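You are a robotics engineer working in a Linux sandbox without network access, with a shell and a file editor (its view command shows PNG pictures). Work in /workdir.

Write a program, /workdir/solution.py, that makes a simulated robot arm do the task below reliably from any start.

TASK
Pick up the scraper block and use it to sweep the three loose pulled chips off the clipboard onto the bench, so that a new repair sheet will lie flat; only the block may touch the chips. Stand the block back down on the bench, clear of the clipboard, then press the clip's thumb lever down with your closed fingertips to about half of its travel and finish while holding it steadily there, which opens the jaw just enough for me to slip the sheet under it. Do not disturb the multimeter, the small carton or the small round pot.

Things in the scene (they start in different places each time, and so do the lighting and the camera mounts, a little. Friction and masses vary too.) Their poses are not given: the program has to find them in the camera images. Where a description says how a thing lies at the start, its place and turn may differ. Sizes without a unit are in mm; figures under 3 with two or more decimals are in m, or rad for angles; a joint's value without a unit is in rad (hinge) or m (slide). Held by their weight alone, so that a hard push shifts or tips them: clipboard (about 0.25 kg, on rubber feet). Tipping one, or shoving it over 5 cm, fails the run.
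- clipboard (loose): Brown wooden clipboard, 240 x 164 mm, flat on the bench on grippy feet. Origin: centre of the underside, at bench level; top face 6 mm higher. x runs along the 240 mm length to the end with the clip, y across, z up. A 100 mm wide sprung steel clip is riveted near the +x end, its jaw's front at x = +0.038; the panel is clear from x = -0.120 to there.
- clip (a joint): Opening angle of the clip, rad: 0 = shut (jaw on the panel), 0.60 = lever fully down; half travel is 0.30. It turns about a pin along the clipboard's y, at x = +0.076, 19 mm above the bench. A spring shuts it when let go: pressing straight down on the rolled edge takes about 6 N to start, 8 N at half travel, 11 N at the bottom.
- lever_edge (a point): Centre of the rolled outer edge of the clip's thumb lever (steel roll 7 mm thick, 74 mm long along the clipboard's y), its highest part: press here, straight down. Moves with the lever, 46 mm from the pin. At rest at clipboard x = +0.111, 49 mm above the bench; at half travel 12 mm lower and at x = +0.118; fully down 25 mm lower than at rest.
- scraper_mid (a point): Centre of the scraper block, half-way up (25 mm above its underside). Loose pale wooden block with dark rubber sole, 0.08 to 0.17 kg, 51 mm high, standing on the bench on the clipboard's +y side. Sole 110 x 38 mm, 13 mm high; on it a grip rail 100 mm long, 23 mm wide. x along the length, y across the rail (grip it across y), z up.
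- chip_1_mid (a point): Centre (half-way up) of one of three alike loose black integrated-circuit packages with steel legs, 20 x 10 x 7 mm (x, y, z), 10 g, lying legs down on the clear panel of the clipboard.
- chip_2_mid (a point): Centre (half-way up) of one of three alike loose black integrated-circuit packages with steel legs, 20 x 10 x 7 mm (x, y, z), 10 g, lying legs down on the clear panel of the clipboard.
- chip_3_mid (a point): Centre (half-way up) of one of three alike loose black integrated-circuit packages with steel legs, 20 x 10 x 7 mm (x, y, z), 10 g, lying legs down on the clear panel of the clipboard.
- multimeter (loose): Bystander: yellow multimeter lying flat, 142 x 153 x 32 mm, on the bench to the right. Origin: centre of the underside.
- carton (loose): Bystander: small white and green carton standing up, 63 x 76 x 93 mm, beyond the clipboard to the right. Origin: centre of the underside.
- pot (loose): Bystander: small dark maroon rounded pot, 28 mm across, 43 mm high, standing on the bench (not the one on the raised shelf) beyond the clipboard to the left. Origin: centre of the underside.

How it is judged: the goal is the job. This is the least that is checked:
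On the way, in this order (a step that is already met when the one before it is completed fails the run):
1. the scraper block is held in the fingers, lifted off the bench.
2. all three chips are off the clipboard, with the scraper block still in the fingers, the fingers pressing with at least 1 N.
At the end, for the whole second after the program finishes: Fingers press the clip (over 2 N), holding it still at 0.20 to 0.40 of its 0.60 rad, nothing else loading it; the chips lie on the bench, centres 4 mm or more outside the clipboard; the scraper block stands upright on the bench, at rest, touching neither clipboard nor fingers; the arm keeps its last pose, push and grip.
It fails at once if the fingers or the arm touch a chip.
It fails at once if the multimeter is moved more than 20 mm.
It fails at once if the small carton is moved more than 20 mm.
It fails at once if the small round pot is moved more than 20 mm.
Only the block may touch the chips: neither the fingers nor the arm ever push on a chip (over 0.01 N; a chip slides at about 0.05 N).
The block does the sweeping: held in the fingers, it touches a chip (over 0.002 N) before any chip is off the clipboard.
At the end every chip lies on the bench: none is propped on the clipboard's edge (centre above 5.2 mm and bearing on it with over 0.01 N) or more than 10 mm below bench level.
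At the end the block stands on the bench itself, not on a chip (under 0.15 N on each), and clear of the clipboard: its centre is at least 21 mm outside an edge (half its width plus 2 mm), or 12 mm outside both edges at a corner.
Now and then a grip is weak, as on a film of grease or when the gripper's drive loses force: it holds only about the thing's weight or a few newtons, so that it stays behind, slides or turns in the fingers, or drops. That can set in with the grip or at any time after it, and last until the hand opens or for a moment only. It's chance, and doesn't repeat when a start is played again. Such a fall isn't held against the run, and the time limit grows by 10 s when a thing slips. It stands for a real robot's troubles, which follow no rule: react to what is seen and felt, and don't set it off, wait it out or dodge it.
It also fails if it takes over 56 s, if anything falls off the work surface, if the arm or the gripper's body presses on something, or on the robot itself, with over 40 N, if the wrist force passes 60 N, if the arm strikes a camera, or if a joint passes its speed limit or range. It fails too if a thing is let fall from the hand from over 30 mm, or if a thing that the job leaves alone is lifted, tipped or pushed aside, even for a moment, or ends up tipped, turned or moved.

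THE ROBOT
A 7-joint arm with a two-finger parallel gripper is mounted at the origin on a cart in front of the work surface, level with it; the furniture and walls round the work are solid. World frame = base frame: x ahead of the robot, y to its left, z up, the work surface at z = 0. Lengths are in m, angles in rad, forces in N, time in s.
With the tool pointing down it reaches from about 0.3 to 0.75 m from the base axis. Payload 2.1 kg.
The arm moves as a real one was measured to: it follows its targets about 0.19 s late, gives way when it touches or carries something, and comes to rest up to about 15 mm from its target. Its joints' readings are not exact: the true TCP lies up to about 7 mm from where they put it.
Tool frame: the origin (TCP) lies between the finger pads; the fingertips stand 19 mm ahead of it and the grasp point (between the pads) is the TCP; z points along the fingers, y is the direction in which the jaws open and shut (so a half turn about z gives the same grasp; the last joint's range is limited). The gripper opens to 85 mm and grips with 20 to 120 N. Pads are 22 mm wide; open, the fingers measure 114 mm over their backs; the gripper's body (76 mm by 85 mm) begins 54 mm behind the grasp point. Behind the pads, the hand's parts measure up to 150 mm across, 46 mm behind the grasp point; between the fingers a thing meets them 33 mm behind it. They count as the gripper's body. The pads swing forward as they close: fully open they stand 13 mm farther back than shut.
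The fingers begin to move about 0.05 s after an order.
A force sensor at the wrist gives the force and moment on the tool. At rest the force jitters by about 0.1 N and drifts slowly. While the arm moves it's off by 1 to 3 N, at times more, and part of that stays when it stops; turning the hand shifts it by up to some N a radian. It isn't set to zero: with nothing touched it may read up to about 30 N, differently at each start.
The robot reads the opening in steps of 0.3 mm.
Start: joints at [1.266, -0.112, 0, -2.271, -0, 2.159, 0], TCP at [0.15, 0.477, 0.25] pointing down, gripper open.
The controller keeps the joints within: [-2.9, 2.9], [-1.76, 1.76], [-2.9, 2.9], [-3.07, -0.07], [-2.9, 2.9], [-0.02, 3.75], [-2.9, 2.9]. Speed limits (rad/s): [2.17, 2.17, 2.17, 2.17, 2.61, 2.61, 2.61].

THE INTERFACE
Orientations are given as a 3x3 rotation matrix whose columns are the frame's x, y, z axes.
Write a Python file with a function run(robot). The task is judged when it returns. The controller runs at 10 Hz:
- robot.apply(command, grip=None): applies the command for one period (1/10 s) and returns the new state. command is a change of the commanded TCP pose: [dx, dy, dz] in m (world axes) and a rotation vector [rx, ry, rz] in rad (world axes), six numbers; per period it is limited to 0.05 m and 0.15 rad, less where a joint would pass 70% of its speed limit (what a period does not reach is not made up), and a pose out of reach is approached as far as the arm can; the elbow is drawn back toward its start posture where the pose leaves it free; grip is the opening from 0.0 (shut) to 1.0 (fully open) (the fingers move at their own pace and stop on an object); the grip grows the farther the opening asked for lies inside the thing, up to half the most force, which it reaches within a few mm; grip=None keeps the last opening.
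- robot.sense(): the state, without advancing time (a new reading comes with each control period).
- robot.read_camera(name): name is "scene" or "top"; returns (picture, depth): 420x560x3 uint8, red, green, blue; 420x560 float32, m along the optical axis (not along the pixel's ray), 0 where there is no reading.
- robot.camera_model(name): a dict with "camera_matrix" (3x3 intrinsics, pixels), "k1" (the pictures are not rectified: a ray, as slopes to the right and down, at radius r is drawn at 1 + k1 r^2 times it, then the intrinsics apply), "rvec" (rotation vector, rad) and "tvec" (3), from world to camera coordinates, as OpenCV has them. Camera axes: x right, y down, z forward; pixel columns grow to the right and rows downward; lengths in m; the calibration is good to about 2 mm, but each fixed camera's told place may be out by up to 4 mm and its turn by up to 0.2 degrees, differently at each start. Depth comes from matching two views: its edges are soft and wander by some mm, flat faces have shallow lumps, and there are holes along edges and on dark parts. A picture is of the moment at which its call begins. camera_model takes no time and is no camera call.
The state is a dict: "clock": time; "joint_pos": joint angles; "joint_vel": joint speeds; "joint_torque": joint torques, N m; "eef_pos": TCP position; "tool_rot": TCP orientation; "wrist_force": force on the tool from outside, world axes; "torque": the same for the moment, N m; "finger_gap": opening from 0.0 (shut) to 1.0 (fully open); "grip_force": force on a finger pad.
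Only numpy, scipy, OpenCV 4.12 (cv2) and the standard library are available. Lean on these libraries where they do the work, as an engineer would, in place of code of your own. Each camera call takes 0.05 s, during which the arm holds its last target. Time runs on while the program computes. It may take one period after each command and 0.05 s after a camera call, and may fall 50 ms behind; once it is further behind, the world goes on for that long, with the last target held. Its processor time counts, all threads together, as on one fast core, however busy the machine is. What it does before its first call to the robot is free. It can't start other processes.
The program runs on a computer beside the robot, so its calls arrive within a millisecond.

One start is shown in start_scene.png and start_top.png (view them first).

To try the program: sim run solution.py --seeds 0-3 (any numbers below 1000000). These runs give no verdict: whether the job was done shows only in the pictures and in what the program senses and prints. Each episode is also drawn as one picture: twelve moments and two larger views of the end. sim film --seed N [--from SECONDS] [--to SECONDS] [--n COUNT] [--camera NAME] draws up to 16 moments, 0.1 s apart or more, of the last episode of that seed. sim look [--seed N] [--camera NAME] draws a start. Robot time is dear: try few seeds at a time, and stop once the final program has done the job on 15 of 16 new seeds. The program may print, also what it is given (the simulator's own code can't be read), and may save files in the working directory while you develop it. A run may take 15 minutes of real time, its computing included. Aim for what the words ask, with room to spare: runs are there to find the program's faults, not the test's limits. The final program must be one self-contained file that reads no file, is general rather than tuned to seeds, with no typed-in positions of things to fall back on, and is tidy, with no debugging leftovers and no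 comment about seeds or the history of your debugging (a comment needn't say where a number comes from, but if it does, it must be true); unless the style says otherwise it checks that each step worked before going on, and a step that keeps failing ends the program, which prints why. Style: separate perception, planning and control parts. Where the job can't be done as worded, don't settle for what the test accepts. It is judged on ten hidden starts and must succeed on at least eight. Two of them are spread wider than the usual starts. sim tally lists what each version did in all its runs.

View /workdir/start_scene.png

View /workdir/start_top.png

```bash
cd /workdir; ls -la; sim --help; nproc; python3 -c "import cv2,scipy,numpy;print(cv2.__version__,scipy.__version__,numpy.__version__)"; python3 -c "import matplotlib"
```

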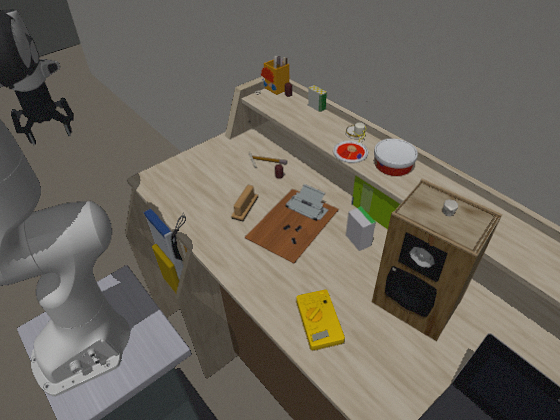

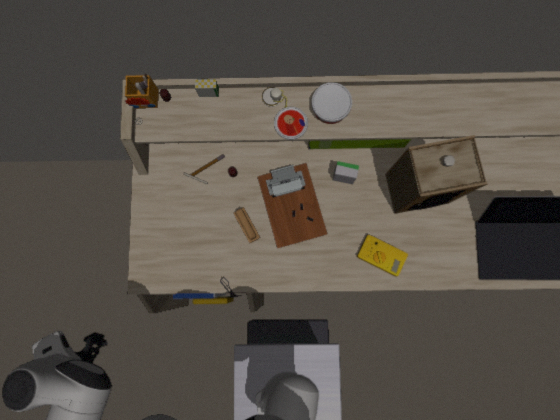

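```text
total 736
drwxr-xr-x  3 agent agent   4096 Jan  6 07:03 .
drwxr-xr-x 23 root  root    4096 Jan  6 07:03 ..
drwxr-xr-x  2 agent agent   4096 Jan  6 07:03 pics
-rw-r--r--  1 agent agent 393018 Jan  1  1970 start_scene.png
-rw-r--r--  1 agent agent 344611 Jan  1  1970 start_top.png
usage: sim [-h] {run,look,film,tally} ...

positional arguments:
  {run,look,film,tally}

options:
  -h, --help            show this help message and exit
4
4.12.0 1.16.1 2.3.5
Traceback (most recent call last):
  File "<string>", line 1, in <module>
    import matplotlib
ModuleNotFoundError: No module named 'matplotlib'
```

```bash
cd /workdir; sim run --help; sim look --help; sim film --help; sim tally; mkdir -p data; cat > grab.py <<'E'
import numpy as np, pickle, os, glob
def run(robot):
    d={}
    for n in ("scene","top"):
        d[n]=[robot.read_camera(n) for _ in range(3)]
        d[n+"_m"]=robot.camera_model(n)
    d["s"]=robot.sense()
    k=len(glob.glob("/workdir/data/g*.pkl"))
    pickle.dump(d,open(f"/workdir/data/g{k}.pkl","wb"))
    if k==0: print(d["scene_m"],d["top_m"],d["s"])
E
time sim run grab.py --seeds 0-7; ls data pics
```

```text
usage: sim run [-h] [--seeds SEEDS] [--film] program

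positional arguments:
  program

options:
  -h, --help     show this help message and exit
  --seeds SEEDS
  --film
usage: sim look [-h] [--seed SEED] [--camera CAMERA]

options:
  -h, --help       show this help message and exit
  --seed SEED
  --camera CAMERA
usage: sim film [-h] [--seed SEED] [--from START] [--to STOP] [--n N]
                [--camera CAMERA]

options:
  -h, --help       show this help message and exit
  --seed SEED
  --from START
  --to STOP
  --n N
  --camera CAMERA
no runs yet
seed 0: ran (1.6 s)
  peaks (forces smoothed over 0.04 s; joint_speed as a share of its limit): {'wrist_N': 0.08, 'joint_speed': 0.0}
seed 1: ran (1.6 s)
  peaks (forces smoothed over 0.04 s; joint_speed as a share of its limit): {'wrist_N': 0.08, 'joint_speed': 0.0}
seed 2: ran (1.6 s)
  peaks (forces smoothed over 0.04 s; joint_speed as a share of its limit): {'wrist_N': 0.08, 'joint_speed': 0.0}
  printed:
    {'camera_matrix': array([[424.49267437,   0.        , 287.02121829],
           [  0.        , 424.49267437, 204.80769756],
           [  0.        ,   0.        ,   1.        ]]), 'k1': -0.0903745414229364, 'rvec': array([ 2.22414875, -0.80900796,  0.34732483]), 'tvec': array([-0.43343238,  0.27497807,  0.93607998])} {'camera_matrix': array([[465.64587738,   0.        , 283.66021969],
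           [  0.        , 465.64587738, 205.67654569],
           [  0.        ,   0.        ,   1.        ]]), 'k1': 0.014059147566201032, 'rvec': array([ 2.10410805, -2.16679051,  0.16684311]), 'tvec': array([0.01545093, 0.55342582, 1.41665992])} {'clock': 0.3, 'joint_pos': array([ 1.26586788e+00, -1.12702238e-01, -7.62462137e-05, -2.27010502e+00,
           -1.30199240e-06,  2.15949270e+00,  2.97116703e-06]), 'joint_vel': array([ 1.50009291e-04, -9.86895034e-05,  6.91707415e-04, -3.52862030e-04,
           -5.97356280e-05,  9.83253404e-04, -5.36192419e-04]), 'joint_torque': array([ 2.13320685e-02, -2.58344655e+01, -8.88854857e-02,  2.21985979e+01,
            6.56229414e-01,  2.37130406e+00, -3.83617258e-02]), 'eef_pos': array([0.1502849 , 0.4773574 , 0.25120737]), 'tool_rot': array([[ 3.00298693e-01,  9.53845014e-01,  6.20452140e-04],
           [ 9.53842926e-01, -3.00299334e-01,  1.99571532e-03],
           [ 2.08992447e-03, -7.49681823e-06, -9.99997816e-01]]), 'wrist_force': array([ -0.42069924,  -4.696629  , -17.88603549]), 'torque': array([ 0.15135176,  0.25848194, -0.07425512]), 'grip_force': 0.0, 'finger_gap': 1.000983606557377}
seed 3: ran (1.6 s)
  peaks (forces smoothed over 0.04 s; joint_speed as a share of its limit): {'wrist_N': 0.08, 'joint_speed': 0.0}
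seed 4: ran (1.6 s)
  peaks (forces smoothed over 0.04 s; joint_speed as a share of its limit): {'wrist_N': 0.08, 'joint_speed': 0.0}
seed 5: ran (1.6 s)
  peaks (forces smoothed over 0.04 s; joint_speed as a share of its limit): {'wrist_N': 0.08, 'joint_speed': 0.0}
seed 6: ran (1.6 s)
  peaks (forces smoothed over 0.04 s; joint_speed as a share of its limit): {'wrist_N': 0.08, 'joint_speed': 0.0}
seed 7: ran (1.6 s)
  peaks (forces smoothed over 0.04 s; joint_speed as a share of its limit): {'wrist_N': 0.08, 'joint_speed': 0.0}
8 run
data:
g0.pkl
g1.pkl
g2.pkl
g3.pkl
g4.pkl
g5.pkl
g6.pkl
g7.pkl

pics:

real	0m21.793s
user	0m0.031s
sys	0m0.004s
```

```bash
cd /workdir; cat > viz.py <<'E'
import numpy as np, cv2, pickle, sys
def proj(m,P):
    uv,_=cv2.projectPoints(P.reshape(-1,3).astype(np.float64),m['rvec'],m['tvec'],m['camera_matrix'],np.array([m['k1'],0,0,0.]))
    return uv.reshape(P.shape[:-1]+(2,))
def cloud(m,dep):
    v,u=np.mgrid[:420,:560]
    n=cv2.undistortPoints(np.stack([u,v],-1).reshape(-1,1,2).astype(np.float64),m['camera_matrix'],np.array([m['k1'],0,0,0.])).reshape(420,560,2)
    pc=np.dstack([n,np.ones((420,560))])*dep[...,None]
    R=cv2.Rodrigues(m['rvec'])[0]
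    return (pc-m['tvec'])@R
def ortho(m,img,z=0.006,x=(0.25,0.85),y=(-0.4,0.4),res=0.001,interp=cv2.INTER_CUBIC):
    X,Y=np.meshgrid(np.arange(x[1],x[0],-res),np.arange(y[1],y[0],-res),indexing='ij')
    uv=proj(m,np.dstack([X,Y,np.full_like(X,z)])).astype(np.float32)
    return cv2.remap(img,uv[...,0],uv[...,1],interp)
if __name__=="__main__":
  for name in("top","scene"):
    ims=[]
    for k in range(8):
        d=pickle.load(open(f"data/g{k}.pkl","rb"))
        m=d[name+'_m'];R=cv2.Rodrigues(m['rvec'])[0];print(name,-R.T@m['tvec'],m['camera_matrix'][0,0])
        ims.append(ortho(m,d[name][0][0],res=0.0015)[...,::-1])
    cv2.imwrite(f"o_{name}.png",np.vstack([np.hstack(ims[:3]),np.hstack(ims[3:6]),np.hstack(ims[6:]+[ims[0]*0])]))
E
python3 viz.py
```

View /workdir/o_top.png

View /workdir/o_scene.png

```text
top [ 0.3200492  -0.00405361  1.48694192] 465.6458773756669
top [0.33553056 0.0025145  1.46030745] 465.6458773756669
top [0.33328078 0.01396006 1.46320321] 465.6458773756669
top [ 0.33553223 -0.00460424  1.48228075] 465.6458773756669
top [3.37310496e-01 1.01159629e-03 1.45777932e+00] 465.6458773756669
top [0.31110129 0.0015585  1.48719989] 465.6458773756669
top [ 0.31976572 -0.01766441  1.4866674 ] 465.6458773756669
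top [0.33735335 0.01249711 1.45651079] 465.6458773756669
scene [ 0.01972902 -0.64549897  0.85009655] 424.4926743671062
scene [ 0.03905896 -0.6257869   0.84410602] 424.4926743671062
scene [ 0.02375309 -0.64358754  0.83952145] 424.4926743671062
scene [ 0.02863124 -0.63427453  0.85421577] 424.4926743671062
scene [ 0.0353331  -0.62285867  0.86397148] 424.4926743671062
scene [ 0.02970145 -0.61719203  0.8416205 ] 424.4926743671062
scene [ 0.04100862 -0.61739923  0.86515496] 424.4926743671062
scene [ 0.01035791 -0.63857043  0.83773325] 424.4926743671062
```

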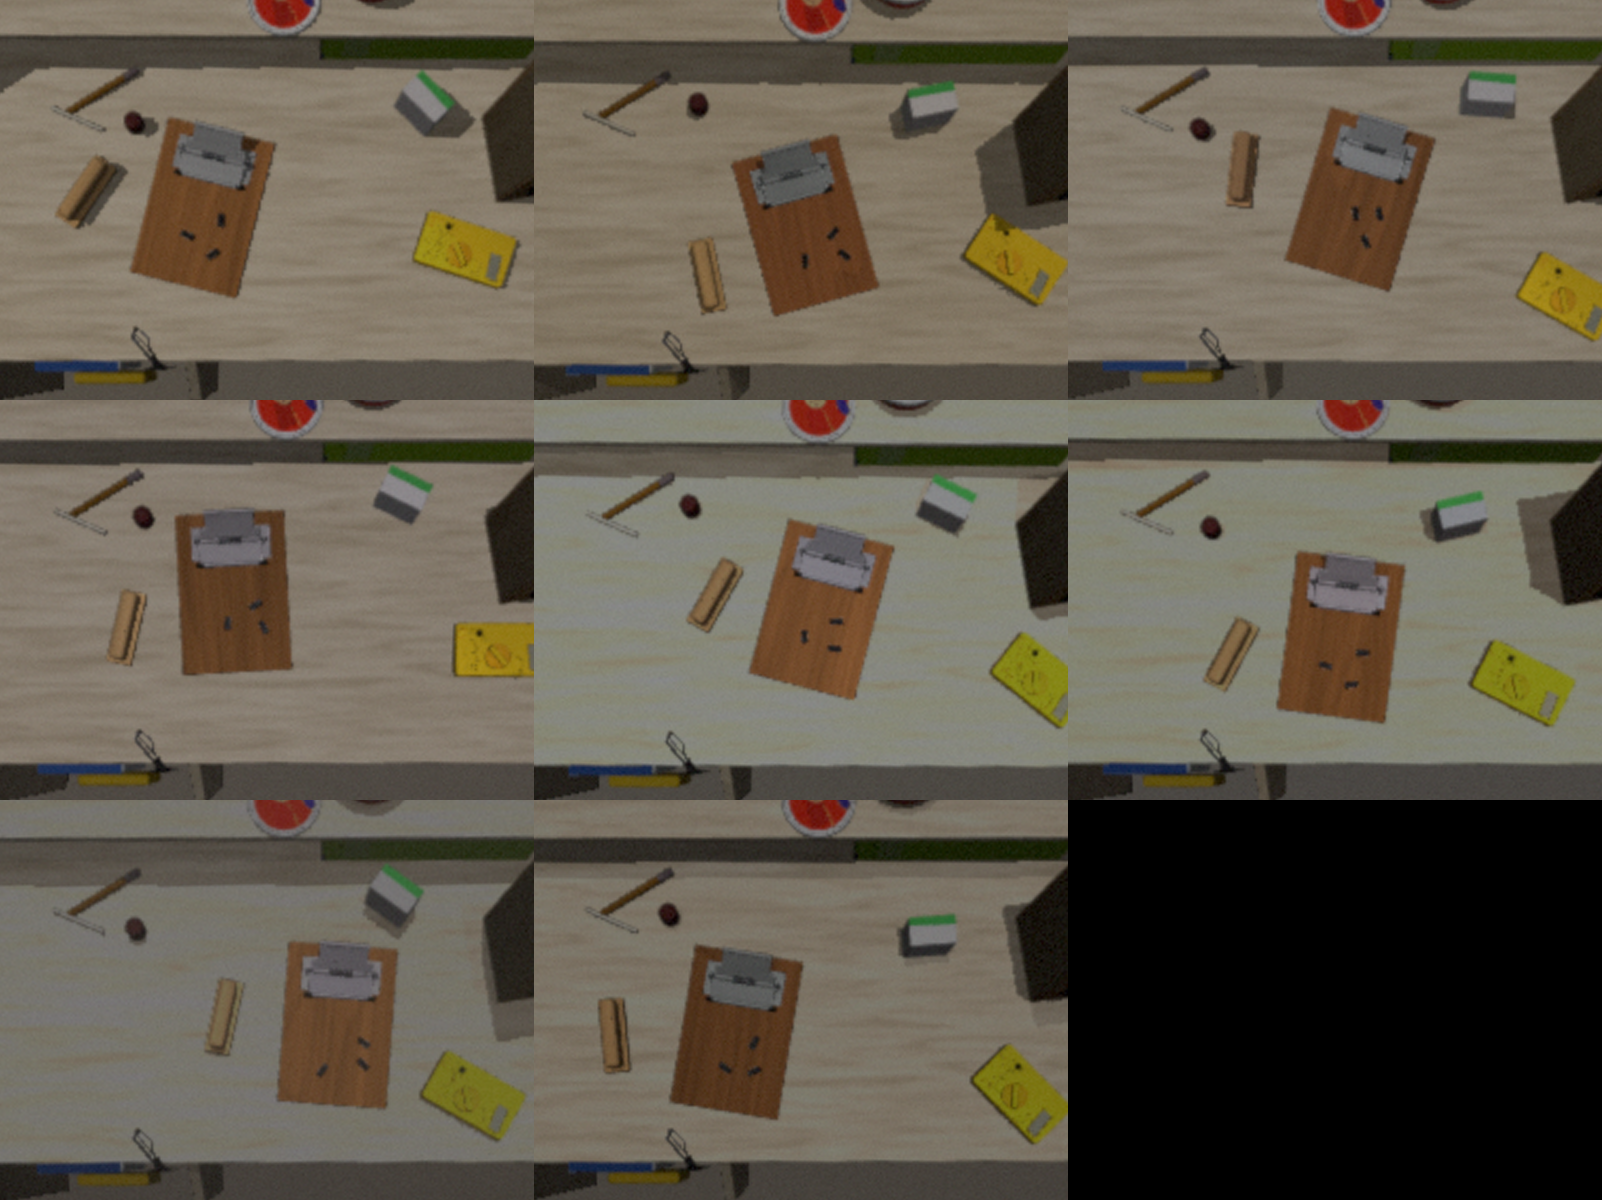

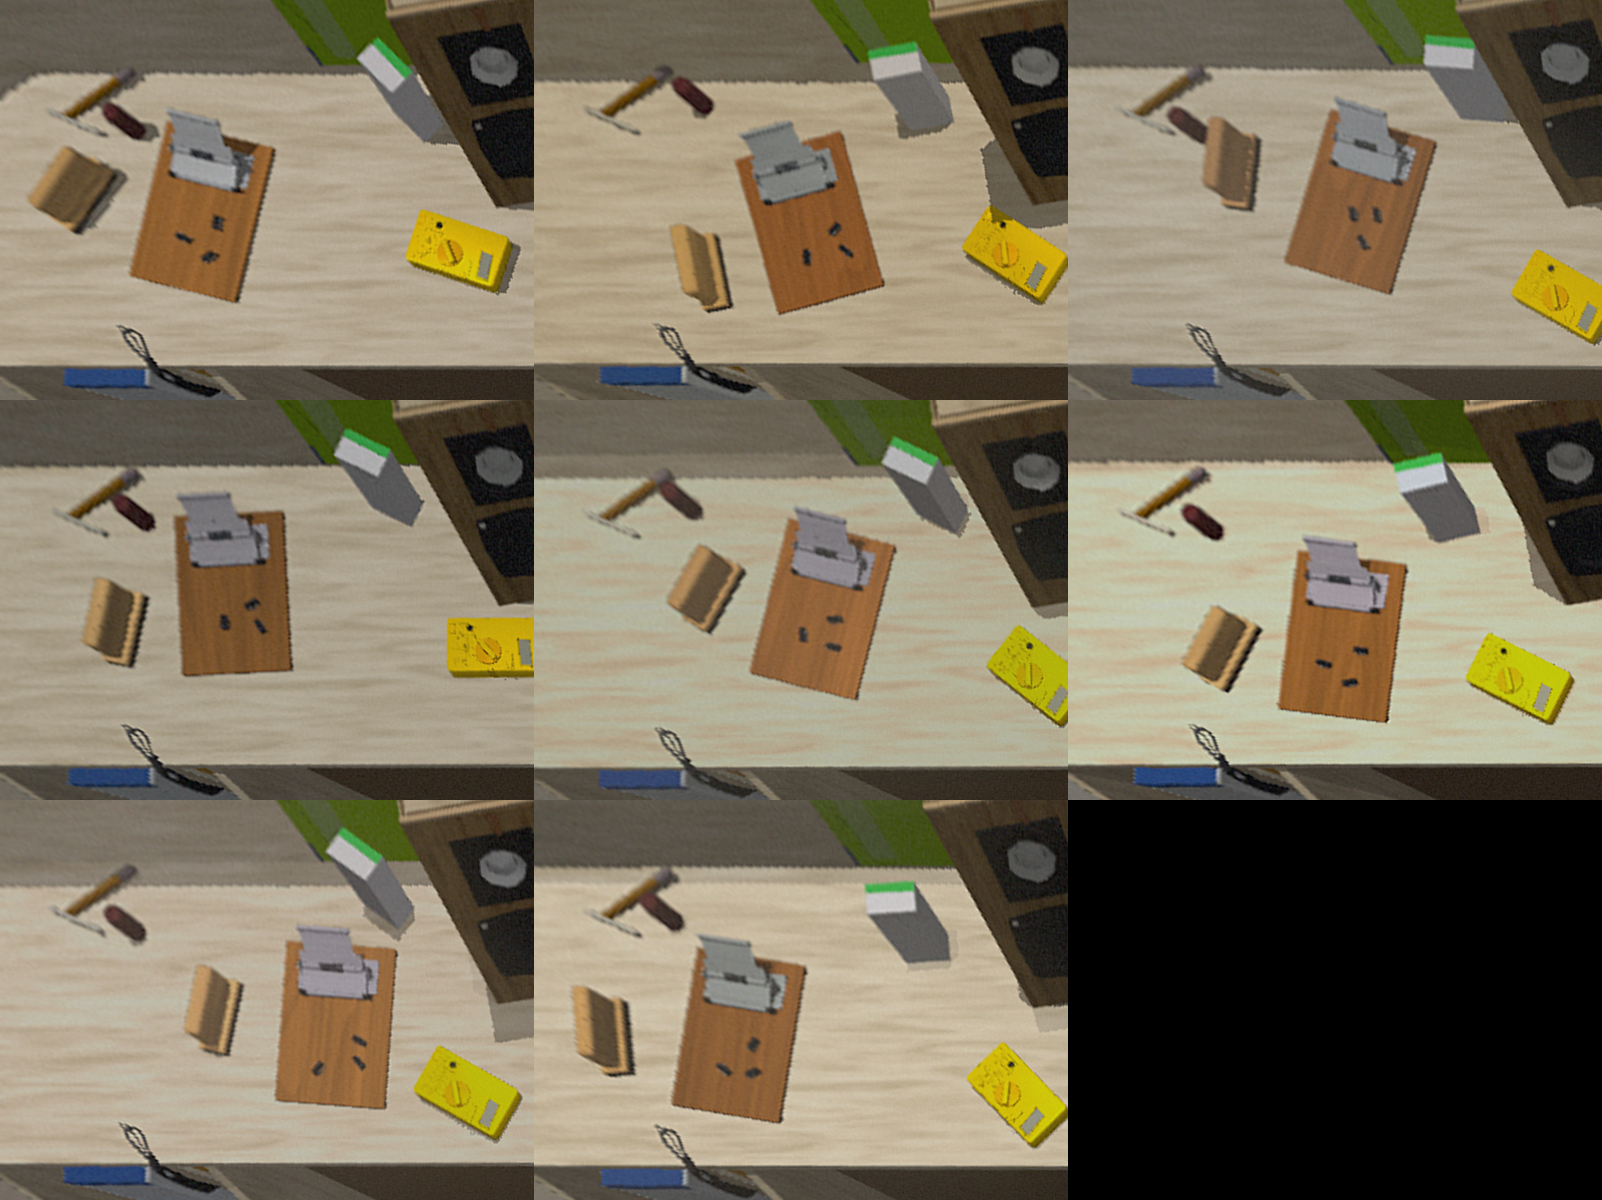

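```bash
cd /workdir; cat > viz2.py <<'E'
from viz import *
rows=[]
for name in("top","scene"):
    ims=[]
    for k in (0,2,6):
        d=pickle.load(open(f"data/g{k}.pkl","rb"))
        m=d[name+'_m']; dep=d[name][0][1]
        P=cloud(m,dep); z=P[...,2]; 
        print(name,k,"frame diffs",np.std((d[name][0][1]-d[name][1][1])[(dep>0)&(d[name][1][1]>0)]),np.median(np.abs(d[name][0][1]-d[name][1][1])),np.std(d[name][0][0].astype(float)-d[name][1][0]))
        sel=(dep>0)&(abs(z)<0.01)&(P[...,0]>.33)&(P[...,0]<.75)&(abs(P[...,1])<.4)
        A=np.c_[P[sel][:,:2],np.ones(sel.sum())]; c=np.linalg.lstsq(A,z[sel],rcond=None)[0]; print(c,np.median(z[sel]),np.std(z[sel]-A@c))
        im=cv2.applyColorMap(np.clip((z+0.01)/0.07*255,0,255).astype(np.uint8),cv2.COLORMAP_TURBO); im[dep==0]=0
        ims.append(ortho(m,im,res=0.0015,interp=cv2.INTER_NEAREST))
    rows.append(np.hstack(ims))
cv2.imwrite("o.png",np.vstack(rows))
d=pickle.load(open("data/g2.pkl","rb"))
a=cv2.resize(d['scene'][0][0][140:290,200:400,::-1],None,fx=5,fy=5,interpolation=cv2.INTER_NEAREST)
b=cv2.resize(d['top'][0][0][130:280,200:350,::-1],None,fx=5,fy=5,interpolation=cv2.INTER_NEAREST)
cv2.imwrite("o2.png",np.hstack([a,b]))
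for name in("top","scene"):
  P=cloud(d[name+'_m'],d[name][0][1]);ok=d[name][0][1]>0
  for x in np.arange(.25,1.0,.02):
    s=ok&(abs(P[...,0]-x)<.01)&(abs(P[...,1]-.1)<.1)
    if s.sum():print(name,round(x,2),np.percentile(P[s][:,2],[5,50,95,100]).round(3))
E
python3 viz2.py
```

View /workdir/o.png

View /workdir/o2.png

```text
top 0 frame diffs 0.008125277 0.0042276382 2.969317852959626
[0.0010254  0.00149838 0.00460709] 0.005584240397015044 0.0031251863166046863
top 2 frame diffs 0.00861907 0.004104495 2.8389471306250242
[-5.96231831e-04  7.26162268e-05  3.58279878e-03] 0.0034428303700367144 0.0036111043844888387
top 6 frame diffs 0.008101833 0.004182279 3.0303111199770747
[-0.0001861  -0.00259391  0.00131503] 0.001170158160432035 0.004000359271284563
scene 0 frame diffs 0.008421113 0.0026686192 3.556475510325851
[ 0.00440589  0.0059792  -0.00398776] -0.002556262754059297 0.003281691040475725
scene 2 frame diffs 0.00874218 0.0026310682 3.2007882611235794
[-0.00162539  0.00516692  0.00104121] -0.0002948599652873358 0.0031456316627474167
scene 6 frame diffs 0.009260901 0.0026932359 3.343738321783752
[0.0028554  0.00089932 0.00186959] 0.0030659440819616034 0.0028197924395675367
top 0.25 [-0.764 -0.75  -0.26  -0.17 ]
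top 0.27 [-0.762 -0.746 -0.156 -0.123]
top 0.29 [-0.74  -0.347 -0.097 -0.084]
top 0.31 [-0.181 -0.015  0.003  0.007]
top 0.33 [-0.004  0.003  0.009  0.015]
top 0.35 [-0.001  0.004  0.01   0.014]
top 0.37 [-0.003  0.003  0.008  0.012]
top 0.39 [-0.004  0.003  0.009  0.013]
top 0.41 [-0.003  0.004  0.01   0.015]
top 0.43 [-0.002  0.004  0.01   0.015]
top 0.45 [-0.002  0.004  0.012  0.015]
top 0.47 [-0.002  0.004  0.012  0.018]
top 0.49 [-0.002  0.004  0.013  0.017]
top 0.51 [-0.001  0.006  0.013  0.019]
top 0.53 [-0.002  0.005  0.012  0.017]
top 0.55 [-0.002  0.007  0.044  0.052]
top 0.57 [-0.003  0.007  0.048  0.056]
top 0.59 [-0.     0.007  0.049  0.057]
top 0.61 [0.    0.007 0.051 0.06 ]
top 0.63 [-0.     0.007  0.05   0.06 ]
top 0.65 [0.001 0.007 0.041 0.052]
top 0.67 [-0.002  0.004  0.012  0.038]
top 0.69 [-0.005  0.002  0.011  0.016]
top 0.71 [-0.004  0.003  0.012  0.018]
top 0.73 [-0.002  0.004  0.012  0.019]
top 0.75 [-0.002  0.007  0.143  0.15 ]
top 0.77 [-0.002  0.12   0.147  0.153]
top 0.79 [0.007 0.143 0.149 0.153]
top 0.81 [0.139 0.144 0.15  0.153]
top 0.83 [0.139 0.145 0.15  0.153]
top 0.85 [0.138 0.144 0.15  0.158]
top 0.87 [0.139 0.145 0.175 0.183]
top 0.89 [0.138 0.147 0.198 0.212]
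top 0.91 [0.138 0.153 0.18  0.214]
top 0.93 [0.161 0.171 0.52  0.534]
top 0.95 [0.19  0.391 0.522 0.535]
scene 0.25 [-0.768 -0.453 -0.179 -0.154]
scene 0.27 [-0.766 -0.413 -0.138 -0.106]
scene 0.29 [-0.768 -0.349 -0.079  0.008]
scene 0.31 [-0.768 -0.195  0.002  0.011]
scene 0.33 [-0.768 -0.218  0.002  0.008]
scene 0.35 [-0.766 -0.254  0.002  0.008]
scene 0.37 [-0.759 -0.389  0.002  0.008]
scene 0.39 [-0.755 -0.002  0.003  0.006]
scene 0.41 [-0.004 -0.001  0.002  0.006]
scene 0.43 [-0.003  0.     0.004  0.007]
scene 0.45 [-0.003  0.001  0.01   0.014]
scene 0.47 [-0.002  0.002  0.009  0.012]
scene 0.49 [-0.001  0.002  0.006  0.009]
scene 0.51 [-0.003  0.001  0.006  0.01 ]
scene 0.53 [-0.004  0.     0.008  0.01 ]
scene 0.55 [-0.004  0.004  0.041  0.053]
scene 0.57 [-0.002  0.005  0.049  0.053]
scene 0.59 [-0.003  0.004  0.049  0.054]
scene 0.61 [-0.001  0.004  0.047  0.051]
scene 0.63 [-0.002  0.004  0.046  0.05 ]
scene 0.65 [-0.004  0.004  0.033  0.043]
scene 0.67 [-0.005 -0.     0.012  0.029]
scene 0.69 [-0.005 -0.001  0.004  0.009]
scene 0.71 [-0.008 -0.001  0.003  0.014]
scene 0.73 [-0.007 -0.002  0.003  0.009]
scene 0.75 [-0.005  0.004  0.139  0.147]
scene 0.77 [-0.005  0.12   0.142  0.146]
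scene 0.79 [-0.003  0.088  0.141  0.146]
scene 0.81 [-0.002  0.037  0.141  0.143]
scene 0.83 [-0.003  0.135  0.141  0.144]
scene 0.85 [-0.004  0.032  0.142  0.156]
scene 0.87 [-0.003  0.139  0.173  0.181]
scene 0.89 [0.136 0.143 0.195 0.204]
scene 0.91 [0.138 0.152 0.179 0.204]
scene 0.93 [0.161 0.253 0.431 0.491]
scene 0.95 [0.18  0.327 0.458 0.491]
```

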